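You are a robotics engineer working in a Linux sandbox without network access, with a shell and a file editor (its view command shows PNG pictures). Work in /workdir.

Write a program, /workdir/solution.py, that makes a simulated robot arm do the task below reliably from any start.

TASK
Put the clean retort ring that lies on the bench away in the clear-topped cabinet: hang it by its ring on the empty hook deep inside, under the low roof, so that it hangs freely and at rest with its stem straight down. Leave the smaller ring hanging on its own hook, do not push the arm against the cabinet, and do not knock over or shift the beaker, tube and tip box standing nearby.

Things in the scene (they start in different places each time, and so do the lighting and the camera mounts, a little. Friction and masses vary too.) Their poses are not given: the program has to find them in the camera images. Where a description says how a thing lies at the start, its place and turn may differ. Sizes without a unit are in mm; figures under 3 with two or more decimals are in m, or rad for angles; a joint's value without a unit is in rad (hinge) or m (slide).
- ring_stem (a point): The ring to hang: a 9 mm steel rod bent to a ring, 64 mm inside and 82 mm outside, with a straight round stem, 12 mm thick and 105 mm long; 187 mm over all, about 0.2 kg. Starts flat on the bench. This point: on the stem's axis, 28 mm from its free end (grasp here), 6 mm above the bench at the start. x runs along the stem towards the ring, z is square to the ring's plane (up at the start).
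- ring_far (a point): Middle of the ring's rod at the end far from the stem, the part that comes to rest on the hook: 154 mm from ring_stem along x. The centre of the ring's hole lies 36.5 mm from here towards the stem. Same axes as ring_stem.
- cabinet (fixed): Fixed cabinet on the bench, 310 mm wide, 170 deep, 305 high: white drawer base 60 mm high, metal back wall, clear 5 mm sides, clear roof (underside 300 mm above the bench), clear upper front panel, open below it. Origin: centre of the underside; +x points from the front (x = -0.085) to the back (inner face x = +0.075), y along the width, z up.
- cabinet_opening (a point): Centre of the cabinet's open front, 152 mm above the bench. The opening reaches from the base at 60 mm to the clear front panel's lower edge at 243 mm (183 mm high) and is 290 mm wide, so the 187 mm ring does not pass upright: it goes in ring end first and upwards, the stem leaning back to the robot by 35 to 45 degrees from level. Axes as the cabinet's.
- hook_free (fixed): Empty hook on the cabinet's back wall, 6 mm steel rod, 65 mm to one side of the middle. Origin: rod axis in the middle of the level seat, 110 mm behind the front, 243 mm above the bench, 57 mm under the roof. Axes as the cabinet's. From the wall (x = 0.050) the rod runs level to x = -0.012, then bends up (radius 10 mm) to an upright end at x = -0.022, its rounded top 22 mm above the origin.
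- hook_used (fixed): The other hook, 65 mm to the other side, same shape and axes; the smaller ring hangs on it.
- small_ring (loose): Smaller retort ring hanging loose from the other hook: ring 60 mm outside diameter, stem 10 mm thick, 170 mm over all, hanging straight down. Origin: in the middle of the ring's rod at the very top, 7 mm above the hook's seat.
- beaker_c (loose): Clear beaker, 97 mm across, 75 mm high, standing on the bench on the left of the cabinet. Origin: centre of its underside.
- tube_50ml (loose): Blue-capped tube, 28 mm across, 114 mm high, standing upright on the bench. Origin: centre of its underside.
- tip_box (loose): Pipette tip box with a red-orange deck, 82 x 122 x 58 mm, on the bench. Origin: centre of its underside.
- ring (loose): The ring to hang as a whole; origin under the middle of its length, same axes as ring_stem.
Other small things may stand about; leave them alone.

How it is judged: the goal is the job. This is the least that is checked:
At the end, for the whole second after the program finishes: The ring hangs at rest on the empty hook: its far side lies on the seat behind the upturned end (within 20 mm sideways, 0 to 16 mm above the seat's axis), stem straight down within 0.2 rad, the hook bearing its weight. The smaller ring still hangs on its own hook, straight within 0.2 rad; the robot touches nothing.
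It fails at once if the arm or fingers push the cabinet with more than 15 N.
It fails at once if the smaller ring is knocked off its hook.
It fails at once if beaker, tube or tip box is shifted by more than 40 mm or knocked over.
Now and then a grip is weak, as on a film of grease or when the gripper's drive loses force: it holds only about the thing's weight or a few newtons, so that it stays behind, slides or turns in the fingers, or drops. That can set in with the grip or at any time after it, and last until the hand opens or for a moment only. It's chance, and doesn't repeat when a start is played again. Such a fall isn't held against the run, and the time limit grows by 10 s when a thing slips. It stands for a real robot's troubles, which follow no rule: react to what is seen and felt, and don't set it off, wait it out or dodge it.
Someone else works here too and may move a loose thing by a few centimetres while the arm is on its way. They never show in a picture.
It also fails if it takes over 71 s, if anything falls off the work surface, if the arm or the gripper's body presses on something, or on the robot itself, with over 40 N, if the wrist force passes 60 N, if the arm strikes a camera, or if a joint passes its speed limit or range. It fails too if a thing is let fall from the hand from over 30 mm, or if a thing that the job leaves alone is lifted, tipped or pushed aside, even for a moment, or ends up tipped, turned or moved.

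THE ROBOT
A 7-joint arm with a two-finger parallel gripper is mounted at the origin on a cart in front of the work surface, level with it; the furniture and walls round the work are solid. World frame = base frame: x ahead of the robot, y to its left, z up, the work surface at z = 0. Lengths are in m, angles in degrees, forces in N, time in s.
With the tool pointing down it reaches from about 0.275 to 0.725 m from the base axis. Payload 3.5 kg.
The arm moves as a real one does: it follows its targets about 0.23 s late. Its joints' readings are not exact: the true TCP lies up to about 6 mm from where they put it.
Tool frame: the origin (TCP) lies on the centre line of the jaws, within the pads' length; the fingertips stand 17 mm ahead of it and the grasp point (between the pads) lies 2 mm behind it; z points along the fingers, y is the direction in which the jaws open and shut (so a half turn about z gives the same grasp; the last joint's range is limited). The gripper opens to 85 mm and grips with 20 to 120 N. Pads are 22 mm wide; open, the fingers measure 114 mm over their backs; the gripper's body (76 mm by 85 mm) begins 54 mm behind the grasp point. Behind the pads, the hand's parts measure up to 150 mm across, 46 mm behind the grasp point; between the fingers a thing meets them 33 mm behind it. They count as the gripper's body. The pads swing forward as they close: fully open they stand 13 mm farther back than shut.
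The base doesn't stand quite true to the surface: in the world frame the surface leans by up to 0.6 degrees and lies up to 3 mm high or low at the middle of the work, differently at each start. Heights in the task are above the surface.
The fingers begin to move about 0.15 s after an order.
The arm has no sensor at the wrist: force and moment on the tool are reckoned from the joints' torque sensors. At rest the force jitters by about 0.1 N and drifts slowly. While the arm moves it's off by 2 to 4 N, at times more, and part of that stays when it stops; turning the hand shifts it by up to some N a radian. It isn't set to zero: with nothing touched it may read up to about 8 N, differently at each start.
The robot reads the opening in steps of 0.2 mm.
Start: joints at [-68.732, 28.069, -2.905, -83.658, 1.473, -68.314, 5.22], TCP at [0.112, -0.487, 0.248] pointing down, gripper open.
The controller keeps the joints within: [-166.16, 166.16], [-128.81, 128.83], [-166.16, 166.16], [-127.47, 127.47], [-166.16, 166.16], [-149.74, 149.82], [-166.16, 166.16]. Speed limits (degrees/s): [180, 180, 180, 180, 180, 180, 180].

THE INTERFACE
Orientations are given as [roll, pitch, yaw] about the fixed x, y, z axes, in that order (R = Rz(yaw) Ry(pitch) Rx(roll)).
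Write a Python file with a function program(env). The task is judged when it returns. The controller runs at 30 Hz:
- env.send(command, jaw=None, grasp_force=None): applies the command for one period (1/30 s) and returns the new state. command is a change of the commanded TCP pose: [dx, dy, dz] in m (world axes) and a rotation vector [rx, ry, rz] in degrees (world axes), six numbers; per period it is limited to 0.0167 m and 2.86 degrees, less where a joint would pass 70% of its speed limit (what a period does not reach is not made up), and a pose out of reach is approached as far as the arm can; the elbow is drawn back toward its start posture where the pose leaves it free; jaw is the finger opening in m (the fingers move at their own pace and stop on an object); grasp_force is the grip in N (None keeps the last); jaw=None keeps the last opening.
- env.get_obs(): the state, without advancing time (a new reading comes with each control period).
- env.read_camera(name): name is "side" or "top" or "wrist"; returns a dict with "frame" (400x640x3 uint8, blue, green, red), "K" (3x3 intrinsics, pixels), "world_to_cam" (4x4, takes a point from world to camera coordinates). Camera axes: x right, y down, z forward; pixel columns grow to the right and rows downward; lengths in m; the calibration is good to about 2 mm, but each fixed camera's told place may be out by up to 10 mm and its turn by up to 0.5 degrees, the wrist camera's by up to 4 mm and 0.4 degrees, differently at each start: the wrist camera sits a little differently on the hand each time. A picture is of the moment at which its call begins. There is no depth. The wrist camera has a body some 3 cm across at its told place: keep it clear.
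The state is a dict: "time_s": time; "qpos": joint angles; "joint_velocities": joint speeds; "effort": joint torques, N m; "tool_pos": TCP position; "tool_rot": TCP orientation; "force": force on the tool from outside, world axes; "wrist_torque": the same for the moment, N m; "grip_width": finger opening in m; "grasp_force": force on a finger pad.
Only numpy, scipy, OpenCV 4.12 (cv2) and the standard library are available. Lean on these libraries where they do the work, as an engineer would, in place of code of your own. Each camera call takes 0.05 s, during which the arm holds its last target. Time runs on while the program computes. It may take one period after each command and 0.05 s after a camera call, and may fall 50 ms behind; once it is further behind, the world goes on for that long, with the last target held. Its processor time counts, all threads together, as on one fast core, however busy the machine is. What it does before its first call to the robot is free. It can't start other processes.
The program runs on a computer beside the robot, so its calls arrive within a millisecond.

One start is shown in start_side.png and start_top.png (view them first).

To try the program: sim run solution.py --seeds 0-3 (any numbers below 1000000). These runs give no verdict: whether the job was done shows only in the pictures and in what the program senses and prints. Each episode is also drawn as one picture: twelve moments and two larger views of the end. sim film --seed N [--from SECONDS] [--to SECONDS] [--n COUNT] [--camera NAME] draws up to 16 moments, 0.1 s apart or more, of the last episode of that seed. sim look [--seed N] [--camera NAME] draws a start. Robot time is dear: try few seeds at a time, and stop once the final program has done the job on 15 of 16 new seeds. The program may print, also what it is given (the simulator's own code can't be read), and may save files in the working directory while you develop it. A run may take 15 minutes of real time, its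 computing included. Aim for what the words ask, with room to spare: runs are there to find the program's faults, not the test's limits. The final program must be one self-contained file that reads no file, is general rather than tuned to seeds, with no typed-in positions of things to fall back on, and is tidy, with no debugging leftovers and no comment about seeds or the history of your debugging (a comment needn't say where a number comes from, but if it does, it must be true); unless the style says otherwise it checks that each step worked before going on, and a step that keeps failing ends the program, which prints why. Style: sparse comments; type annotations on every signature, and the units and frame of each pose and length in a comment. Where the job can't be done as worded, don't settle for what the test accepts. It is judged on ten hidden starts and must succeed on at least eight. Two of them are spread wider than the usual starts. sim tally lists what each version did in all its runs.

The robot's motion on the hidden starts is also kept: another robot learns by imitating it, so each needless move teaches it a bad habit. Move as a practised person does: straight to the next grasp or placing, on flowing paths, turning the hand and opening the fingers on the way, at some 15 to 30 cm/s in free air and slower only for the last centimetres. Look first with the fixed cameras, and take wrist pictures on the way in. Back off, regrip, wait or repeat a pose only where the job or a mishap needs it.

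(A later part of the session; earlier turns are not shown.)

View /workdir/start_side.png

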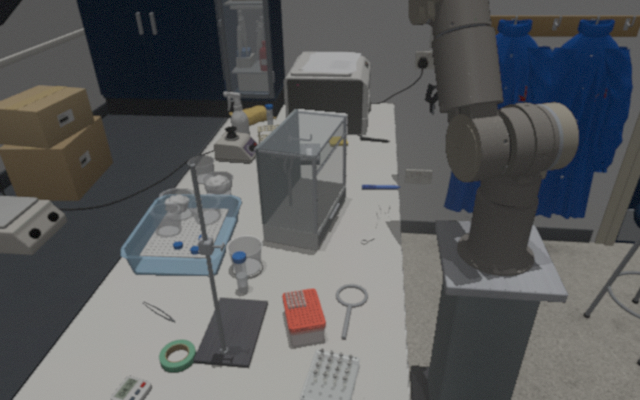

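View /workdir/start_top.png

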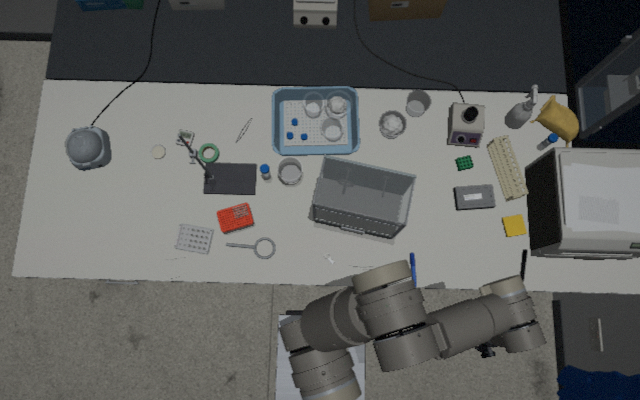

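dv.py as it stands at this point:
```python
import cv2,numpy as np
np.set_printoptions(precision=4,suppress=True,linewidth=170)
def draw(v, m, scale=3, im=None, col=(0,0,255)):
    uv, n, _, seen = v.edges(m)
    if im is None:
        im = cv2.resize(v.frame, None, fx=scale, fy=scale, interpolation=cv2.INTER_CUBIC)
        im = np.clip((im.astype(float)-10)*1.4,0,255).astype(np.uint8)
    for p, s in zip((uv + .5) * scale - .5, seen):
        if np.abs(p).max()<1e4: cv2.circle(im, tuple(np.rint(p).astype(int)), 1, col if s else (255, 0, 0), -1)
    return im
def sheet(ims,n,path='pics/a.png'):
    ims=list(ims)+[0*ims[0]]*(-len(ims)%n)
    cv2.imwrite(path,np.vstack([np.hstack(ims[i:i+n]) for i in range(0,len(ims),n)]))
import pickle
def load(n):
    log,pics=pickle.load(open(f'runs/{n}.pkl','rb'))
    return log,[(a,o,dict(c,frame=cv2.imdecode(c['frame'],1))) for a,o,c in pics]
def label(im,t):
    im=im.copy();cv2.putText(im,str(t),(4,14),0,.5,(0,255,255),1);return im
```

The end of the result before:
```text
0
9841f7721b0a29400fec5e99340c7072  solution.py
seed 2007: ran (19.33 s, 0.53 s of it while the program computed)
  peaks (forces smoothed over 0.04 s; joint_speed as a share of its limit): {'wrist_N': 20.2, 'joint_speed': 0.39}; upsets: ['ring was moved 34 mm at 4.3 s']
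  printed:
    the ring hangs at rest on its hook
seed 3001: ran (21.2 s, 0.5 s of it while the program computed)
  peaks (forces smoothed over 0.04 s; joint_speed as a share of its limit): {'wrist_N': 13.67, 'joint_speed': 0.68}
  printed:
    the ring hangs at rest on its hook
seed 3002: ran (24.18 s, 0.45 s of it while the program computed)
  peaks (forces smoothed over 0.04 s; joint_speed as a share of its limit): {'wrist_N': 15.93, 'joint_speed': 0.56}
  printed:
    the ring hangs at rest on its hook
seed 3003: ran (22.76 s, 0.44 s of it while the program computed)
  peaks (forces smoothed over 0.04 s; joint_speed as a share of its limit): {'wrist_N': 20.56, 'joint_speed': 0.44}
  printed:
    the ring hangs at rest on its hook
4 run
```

```bash
cd /workdir && sim run solution.py --seeds 3004-3007 | grep -v drawn
```

```bash
cd /workdir && sim run solution.py --seeds 3008-3011 | grep -v drawn
```

```text
seed 3004: ran (23.73 s, 0.48 s of it while the program computed)
  peaks (forces smoothed over 0.04 s; joint_speed as a share of its limit): {'wrist_N': 17.56, 'joint_speed': 0.69}
  printed:
    the ring slipped in the jaws at 6.7 s
    the ring hangs at rest on its hook
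seed 3005: ran (20.97 s, 0.57 s of it while the program computed)
  peaks (forces smoothed over 0.04 s; joint_speed as a share of its limit): {'wrist_N': 18.2, 'joint_speed': 0.59}; upsets: ['ring was moved 35 mm at 4.3 s']
  printed:
    the ring hangs at rest on its hook
seed 3006: ran (19.6 s, 0.48 s of it while the program computed)
  peaks (forces smoothed over 0.04 s; joint_speed as a share of its limit): {'wrist_N': 19.23, 'joint_speed': 0.4}; upsets: ['ring was moved 27 mm at 4.1 s']
  printed:
    the ring hangs at rest on its hook
seed 3007: ran (22.22 s, 0.56 s of it while the program computed)
  peaks (forces smoothed over 0.04 s; joint_speed as a share of its limit): {'wrist_N': 19.18, 'joint_speed': 0.69}; upsets: ['ring was moved 22 mm at 4.4 s']
  printed:
    the ring slipped in the jaws at 7.4 s
    the ring hangs at rest on its hook
4 run
```

```text
seed 3008: ran (23.67 s, 0.6 s of it while the program computed)
  peaks (forces smoothed over 0.04 s; joint_speed as a share of its limit): {'wrist_N': 17.06, 'joint_speed': 0.5}; upsets: ['ring was moved 26 mm at 5.0 s']
  printed:
    the ring hangs at rest on its hook
seed 3009: ran (27.54 s, 0.71 s of it while the program computed)
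  peaks (forces smoothed over 0.04 s; joint_speed as a share of its limit): {'wrist_N': 22.47, 'joint_speed': 0.55}; upsets: ['ring was moved 21 mm at 4.3 s']
  printed:
    the ring slipped in the jaws at 8.1 s
    the ring hangs at rest on its hook
seed 3010: ran (23.04 s, 0.56 s of it while the program computed)
  peaks (forces smoothed over 0.04 s; joint_speed as a share of its limit): {'wrist_N': 22.8, 'joint_speed': 0.62}; upsets: ['ring was moved 18 mm at 4.5 s']
  printed:
    the ring hangs at rest on its hook
seed 3011: ran (20.02 s, 0.58 s of it while the program computed)
  peaks (forces smoothed over 0.04 s; joint_speed as a share of its limit): {'wrist_N': 19.39, 'joint_speed': 0.69}; upsets: ['ring was moved 27 mm at 4.1 s']
  printed:
    the ring hangs at rest on its hook
4 run
```

```bash
cd /workdir && sim run dev.py --seeds 3004,3009 | grep -E "seed|touch|grip|slip|saved|lay|hangs at" | cut -c1-150
```

```text
seed 3004: ran (23.74 s, 0.79 s of it while the program computed)
    touch 6.17 [-0.      0.0001  0.0004] Grasp(spot=(-0.003000000000000001, 0.0), lean=14.0, opening=0.034, aside=0.0, hangs=True) [  18.   45.    0. 
    grip 0.007968 87.87877678871155 [-1.7793 -2.3051 -2.4316]
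    the ring slipped in the jaws at 6.8 s
    lay 6.75 0.0 ([0, 0.0, 0.0], 0.0)
    touch 9.58 [ 0.      0.     -0.0005] Grasp(spot=(-0.003000000000000001, 0.0), lean=14.0, opening=0.034, aside=0.0, hangs=True) [  26.   49.  -10. 
    grip 0.007968 88.22642956376623 [-0.2104 -1.5796 -1.8481]
    the ring hangs at rest on its hook
    saved 10601
seed 3009: ran (24.38 s, 0.97 s of it while the program computed)
    touch 7.43 [ 0.0001  0.     -0.0005] Grasp(spot=(-0.003000000000000001, 0.0), lean=14.0, opening=0.034, aside=0.0, hangs=True) [  17.   42.    9. 
    grip 0.007968 88.96719672717154 [ 8.2124 -3.1158 -4.5487]
    the ring hangs at rest on its hook
    saved 75163
seed 3004 drawn, picture: /workdir/pics/film_60_3004.png
seed 3009 drawn, picture: /workdir/pics/film_60_3009.png
```

```bash
cd /workdir && python3 - <<'E'
from dv import *
for n,a,b in ((10601,6.45,7.35),(10601,9.9,10.6),(75163,7.75,8.5)):
    log,pics=load(n);print(n)
    for o,c,j in log:
        if a<o['time_s']<b: print(round(o['time_s'],2),o['tool_pos'][2].round(4),o['grip_width'],round(o['grasp_force'],1),o['force'].round(1),j)
E
```

```text
10601
6.47 0.0219 0.01328 0.5 [-2.3 -2.4 -0.8] 0.0
6.5 0.0222 0.008964 65.6 [-1.8 -0.5  2.7] 0.0
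6.53 0.0224 0.007968 88.2 [-1.3 -1.8 -1.5] 0.0
6.57 0.0223 0.007968 88.2 [-2.  -2.  -1.2] 0.0
6.6 0.0224 0.007968 88.2 [-1.4 -1.8 -2.1] 0.0
6.63 0.0225 0.007968 88.2 [-1.7 -2.2 -2.4] 0.0
6.67 0.0225 0.007968 87.9 [-1.8 -2.3 -2.4] 0.0
6.75 0.0226 0.009628 43.1 [-2.1 -2.1 -2.7] 0.0
6.78 0.0226 0.009628 45.5 [-2.1 -1.9 -2.6] 0.0
6.82 0.0226 0.009628 45.5 [-2.  -2.  -2.7] 0.0
6.85 0.0227 0.009628 45.5 [-2.  -2.  -2.8] 0.0
6.88 0.0227 0.009628 45.5 [-1.7 -2.1 -2.8] 0.0
6.92 0.0228 0.009628 45.5 [-1.6 -2.3 -2.8] 0.0
6.95 0.023 0.009628 45.4 [-1.5 -2.3 -2.8] 0.0
6.98 0.0231 0.009628 45.4 [-1.4 -2.4 -2.8] 0.0
7.02 0.0231 0.009628 45.4 [-1.4 -2.5 -3.1] 0.0
7.05 0.0232 0.009628 45.4 [-1.3 -2.5 -3.1] 0.028
7.08 0.0232 0.009628 45.4 [-1.3 -2.5 -3.1] 0.028
7.12 0.0232 0.009628 45.4 [-1.1 -2.5 -3.1] 0.028
7.15 0.0232 0.009628 45.3 [-1.  -2.6 -3.2] 0.028
7.18 0.0232 0.011122 12.8 [-1.3 -2.8 -3. ] 0.028
7.22 0.0232 0.015604 0.0 [-1.9 -2.4 -2.3] 0.028
7.25 0.0232 0.020583999999999998 0.0 [-1.8 -2.4 -2.1] 0.028
7.28 0.0232 0.025564 0.0 [-1.8 -2.3 -2.2] 0.028
7.32 0.0232 0.027722 0.0 [-1.9 -2.4 -2.2] 0.028
10601
9.92 0.0218 0.008964 67.7 [-0.8  0.1  8.3] 0.0
9.95 0.022 0.007968 88.9 [ 0.8 -1.5  1.5] 0.0
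9.98 0.0219 0.007968 89.2 [ 0.8 -1.8  2.5] 0.0
10.02 0.022 0.007968 88.6 [ 1.  -1.4 -0.8] 0.0
10.05 0.0221 0.007968 88.2 [ 0.3 -1.5 -1.6] 0.0
10.08 0.0221 0.007968 88.2 [-0.2 -1.6 -1.8] 0.0
10.17 0.0224 0.007968 88.1 [-1.3 -2.  -2.8] 0.0
10.2 0.0226 0.007968 88.1 [-1.3 -2.2 -3.1] 0.0
10.23 0.0228 0.007968 88.1 [-1.4 -2.1 -3.2] 0.0
10.27 0.0229 0.007968 88.1 [-1.4 -1.8 -3.2] 0.0
10.3 0.0231 0.007968 88.1 [-1.3 -1.6 -3.6] 0.0
10.33 0.0233 0.007968 88.1 [-1.3 -1.9 -3.7] 0.0
10.37 0.0235 0.007968 88.1 [-1.5 -1.7 -4. ] 0.0
10.4 0.0238 0.007968 88.1 [-1.3 -2.1 -4.2] 0.0
10.43 0.0244 0.007968 88.1 [-1.8 -1.8 -4.4] 0.0
10.47 0.0255 0.007968 88.1 [-2.4 -2.9 -5.2] 0.0
10.5 0.0272 0.007968 88.1 [-1.7 -2.9 -4.5] 0.0
10.53 0.0294 0.007968 88.1 [-1.8 -2.8 -4.9] 0.0
10.57 0.0321 0.007968 88.1 [-1.9 -2.3 -4.7] 0.0
75163
7.77 0.0197 0.008964 70.5 [ 6.7 -3.6 10.1] 0.0
7.8 0.0198 0.008134 90.6 [ 8.1 -2.5  3.5] 0.0
7.83 0.0198 0.008134 90.4 [ 7.9 -3.7  4.5] 0.0
7.87 0.0199 0.007968 89.6 [ 7.8 -2.5 -0.5] 0.0
7.9 0.02 0.007968 89.1 [ 8.1 -3.2 -2.8] 0.0
7.93 0.0201 0.007968 89.0 [ 8.2 -3.1 -4.5] 0.0
8.11 0.0206 0.007968 88.1 [ 6.8 -2.4 -7.7] 0.0
8.14 0.0207 0.007968 88.1 [ 6.7 -2.3 -7.6] 0.0
8.18 0.0208 0.007968 88.1 [ 6.7 -2.4 -7.7] 0.0
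8.21 0.0208 0.007968 88.1 [ 6.8 -2.5 -7.9] 0.0
8.24 0.0209 0.007968 88.1 [ 6.8 -2.6 -7.8] 0.0
8.28 0.0211 0.007968 88.1 [ 6.6 -2.4 -7.8] 0.0
8.31 0.0212 0.007968 88.1 [ 6.5 -2.4 -8.2] 0.0
8.34 0.0215 0.007968 88.1 [ 6.1 -1.7 -9.2] 0.0
8.38 0.0222 0.007968 88.1 [ 5.5 -1.9 -9.3] 0.0
8.41 0.0234 0.007968 88.1 [ 5.9 -1.9 -9.6] 0.0
8.44 0.0251 0.007968 88.1 [ 6.5 -2.6 -9.7] 0.0
8.47 0.0273 0.007968 88.1 [ 6.2 -2.8 -9.5] 0.0
```

```bash
cd /workdir && md5sum solution.py; sim run solution.py --seeds 3012-3016 | grep -v drawn; sim tally; python3 - <<'E'
import cv2,glob,os,numpy as np
from dv import *
ims=[]
for s in range(3001,3017):
    fs=sorted(glob.glob(f'pics/film_*_{s}.png'),key=os.path.getmtime)
    f=fs[0]; im=cv2.imread(f)
    w=cv2.resize(im[675:1125,0:600],(300,225),interpolation=cv2.INTER_AREA)
    t=cv2.resize(im[805:940,890:1070],(300,225),interpolation=cv2.INTER_CUBIC)
    ims.append(label(np.hstack([w,t]),f'          {s}'))
sheet(ims,3)
E
```

View /workdir/pics/a.png

```text
9841f7721b0a29400fec5e99340c7072  solution.py
seed 3012: ran (20.74 s, 0.46 s of it while the program computed)
  peaks (forces smoothed over 0.04 s; joint_speed as a share of its limit): {'wrist_N': 22.92, 'joint_speed': 0.7}
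  printed:
    the ring hangs at rest on its hook
seed 3013: ran (18.37 s, 0.57 s of it while the program computed)
  peaks (forces smoothed over 0.04 s; joint_speed as a share of its limit): {'wrist_N': 22.32, 'joint_speed': 0.6}
  printed:
    the ring hangs at rest on its hook
seed 3014: ran (24.18 s, 0.55 s of it while the program computed)
  peaks (forces smoothed over 0.04 s; joint_speed as a share of its limit): {'wrist_N': 22.86, 'joint_speed': 0.43}; upsets: ['ring was moved 22 mm at 4.7 s']
  printed:
    the ring hangs at rest on its hook
seed 3015: ran (21.21 s, 0.54 s of it while the program computed)
  peaks (forces smoothed over 0.04 s; joint_speed as a share of its limit): {'wrist_N': 19.98, 'joint_speed': 0.7}; upsets: ['ring was moved 17 mm at 4.2 s']
  printed:
    the ring hangs at rest on its hook
seed 3016: ran (28.33 s, 0.83 s of it while the program computed)
  peaks (forces smoothed over 0.04 s; joint_speed as a share of its limit): {'wrist_N': 17.61, 'joint_speed': 0.38}; upsets: ['ring was moved 30 mm at 4.7 s']
  printed:
    the ring slipped in the jaws at 9.1 s
    the ring hangs at rest on its hook
5 run
versions 1-11: 26 runs
version 12, emu_c.py: 1 runs, on seeds 0; peak wrist force 15 N, highest fall 7 mm, largest shift of a thing to be left alone 0 mm
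version 13, emu_d.py: 1 runs, on seeds 3; peak wrist force 19 N, highest fall 1 mm, largest shift of a thing to be left alone 0 mm
version 14, emu_b.py: 1 runs, on seeds 20; peak wrist force 31 N, highest fall 35 mm, largest shift of a thing to be left alone 0 mm
version 15, emu_b.py: 1 runs, on seeds 20; peak wrist force 37 N, highest fall 37 mm, largest shift of a thing to be left alone 0 mm
version 16, emu_e.py: 1 runs, on seeds 5; peak wrist force 21 N, highest fall 1 mm, largest shift of a thing to be left alone 0 mm
version 17, emu_e.py: 1 runs, on seeds 8; peak wrist force 25 N, highest fall 18 mm, largest shift of a thing to be left alone 0 mm
version 18, emu_b.py: 1 runs, on seeds 20; peak wrist force 30 N, highest fall 35 mm, largest shift of a thing to be left alone 0 mm
version 19, solution.py: 4 runs, on seeds 1001-1004; peak wrist force 23 N, highest fall 4 mm, largest shift of a thing to be left alone 0 mm
version 20, solution.py: 8 runs, on seeds 2001-2008; peak wrist force 26 N, highest fall 4 mm, largest shift of a thing to be left alone 0 mm
version 21, dev.py: 1 runs, on seeds 2007; peak wrist force 20 N, highest fall 4 mm, largest shift of a thing to be left alone 0 mm
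version 22, solution.py as it stands: 17 runs, on seeds 2007,3001-3016; peak wrist force 23 N, highest fall 54 mm, largest shift of a thing to be left alone 0 mm
version 23, dev.py: 2 runs, on seeds 3004,3009; peak wrist force 22 N, highest fall 2 mm, largest shift of a thing to be left alone 0 mm
```

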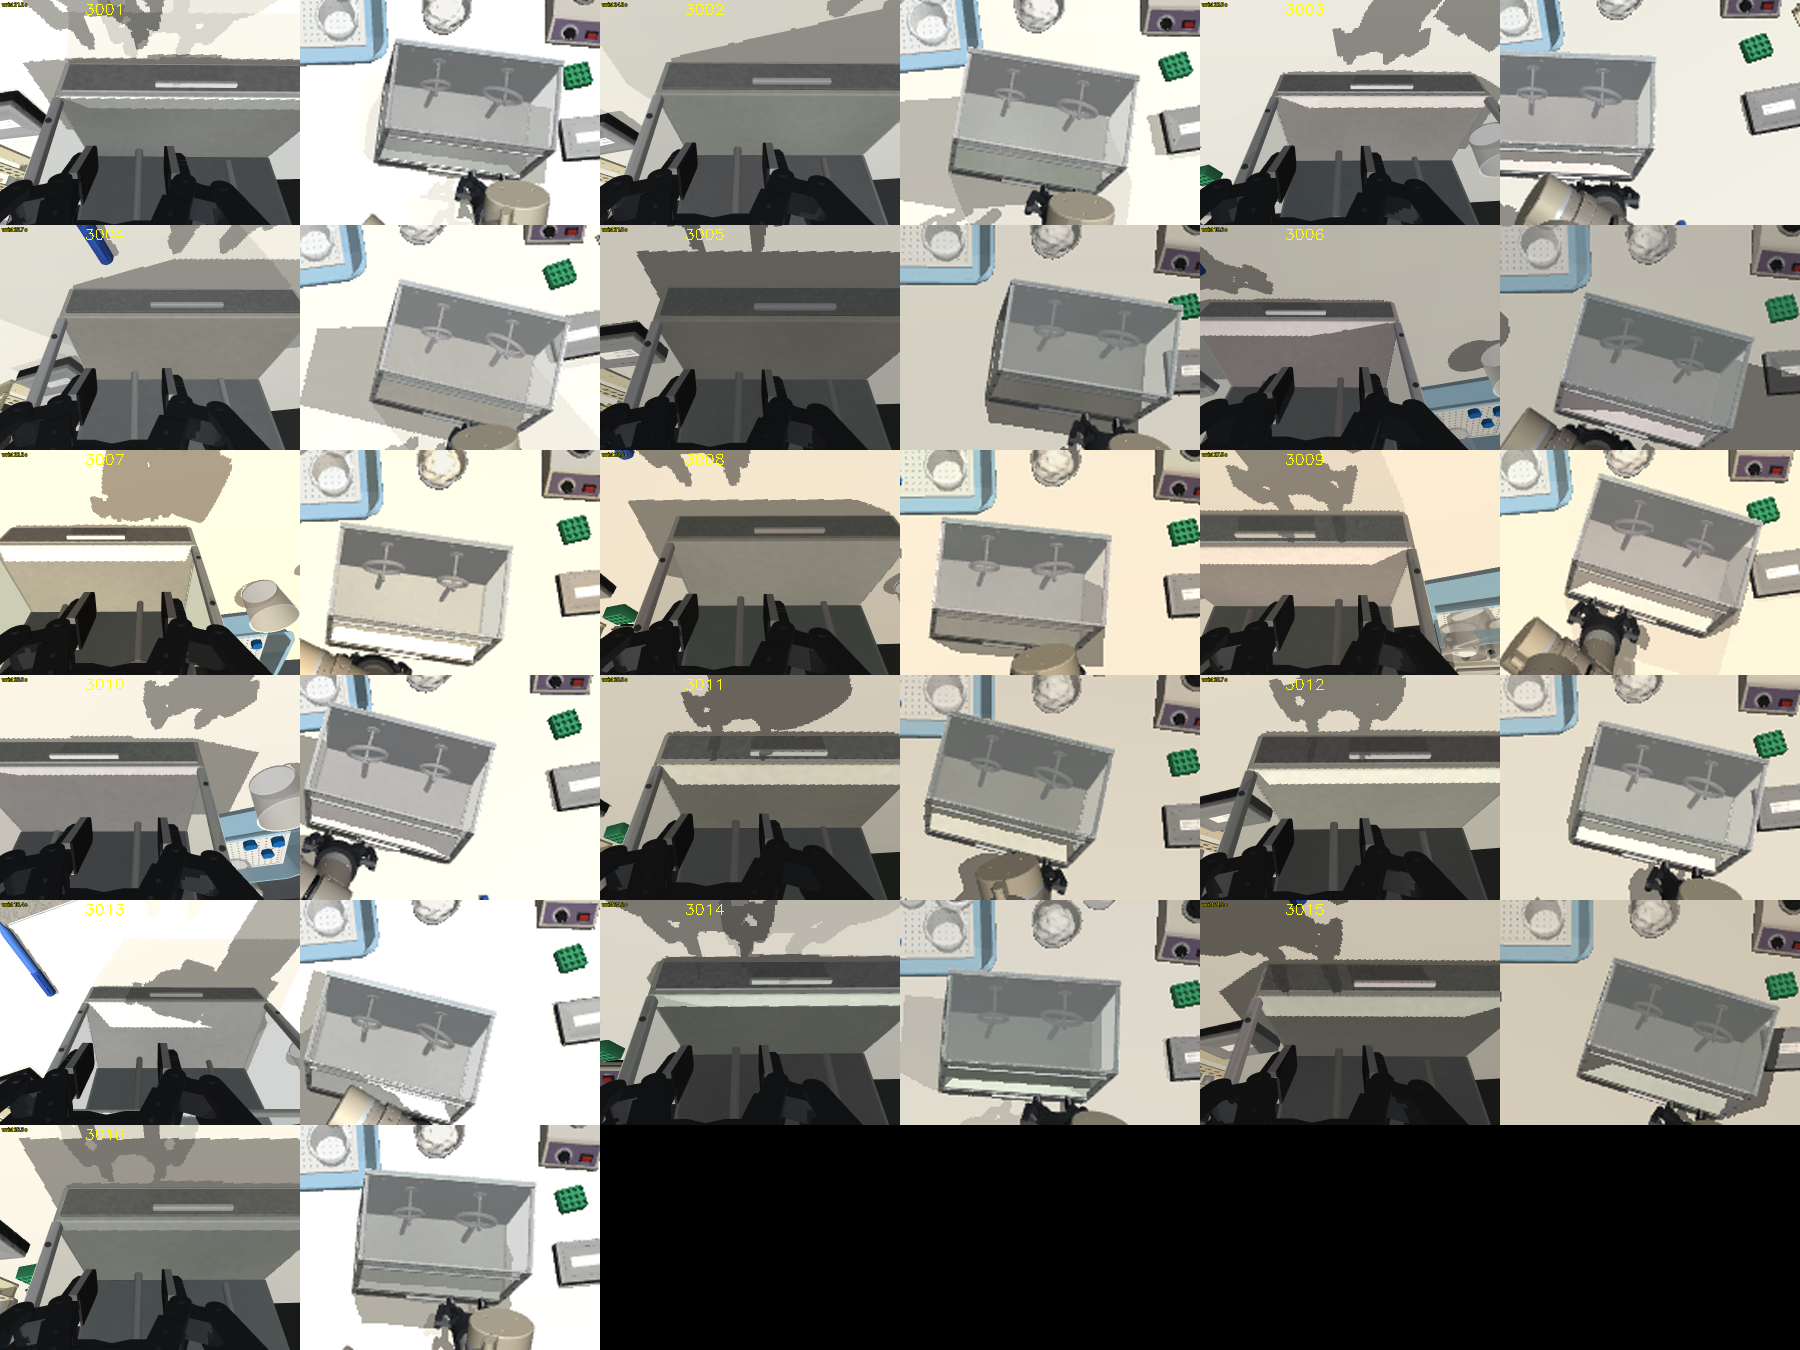

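```bash
cd /workdir && sim film --seed 3016 --camera side --from 8.8 --to 13.3 --n 16; sim film --seed 3016 --camera wrist --from 8.8 --to 13.3 --n 16
```

```text
picture: /workdir/pics/part_11_3016.png
picture: /workdir/pics/part_12_3016.png
```

View /workdir/pics/part_11_3016.png

View /workdir/pics/part_12_3016.png

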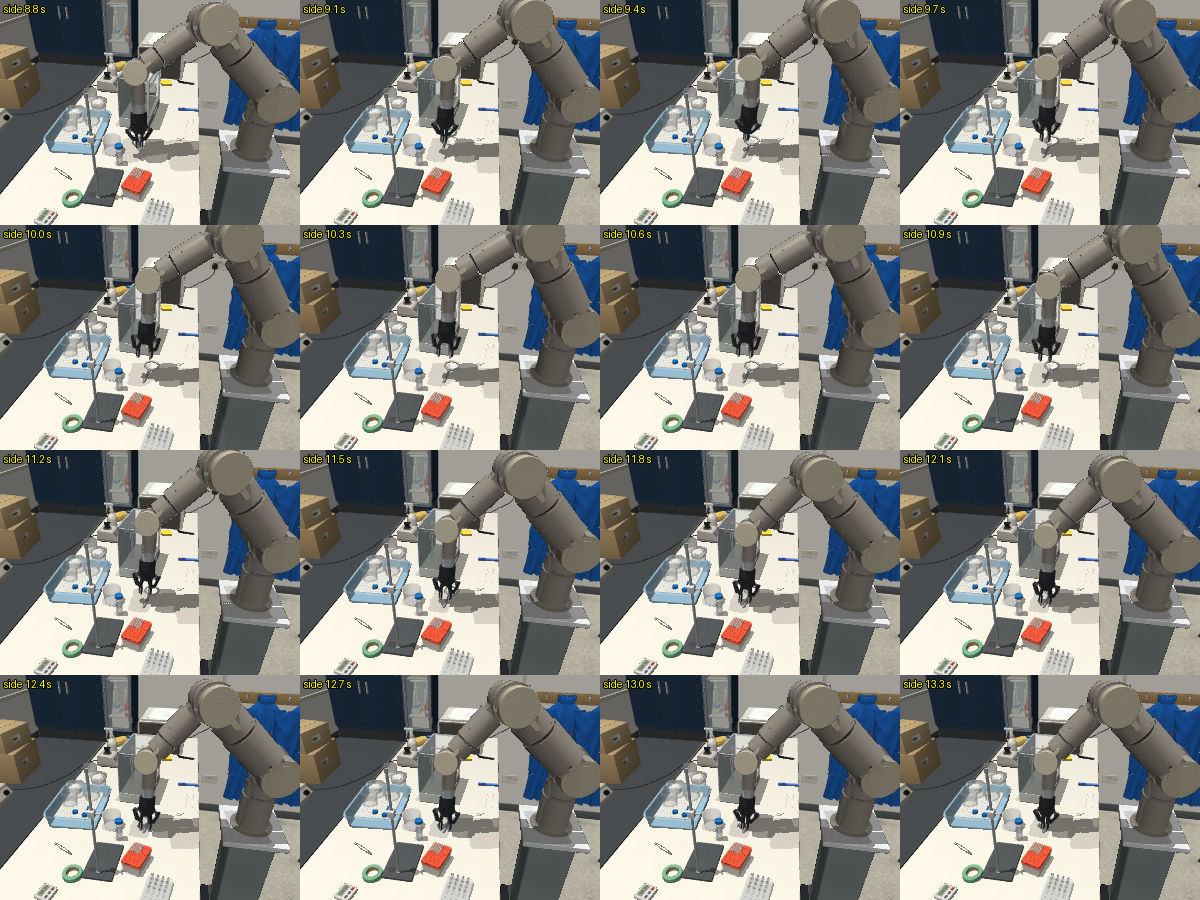

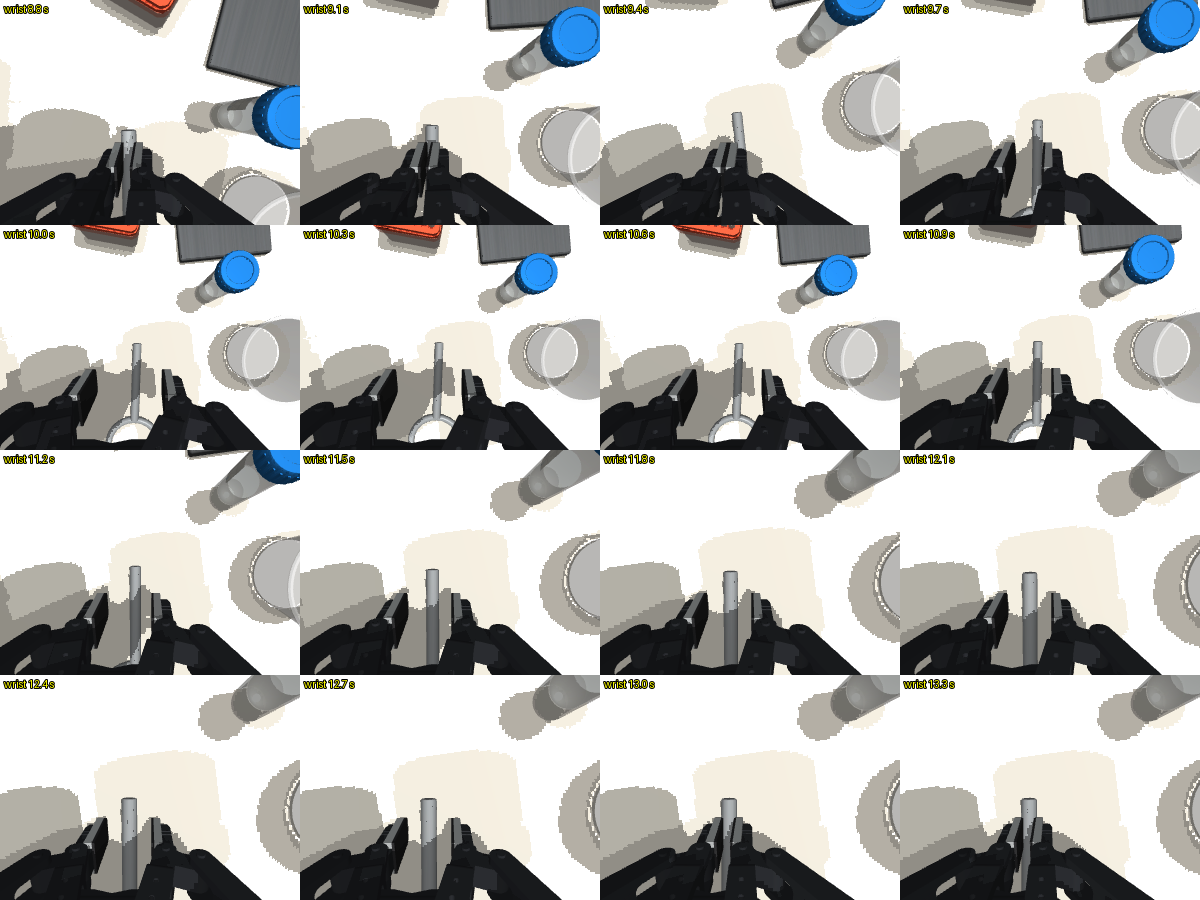

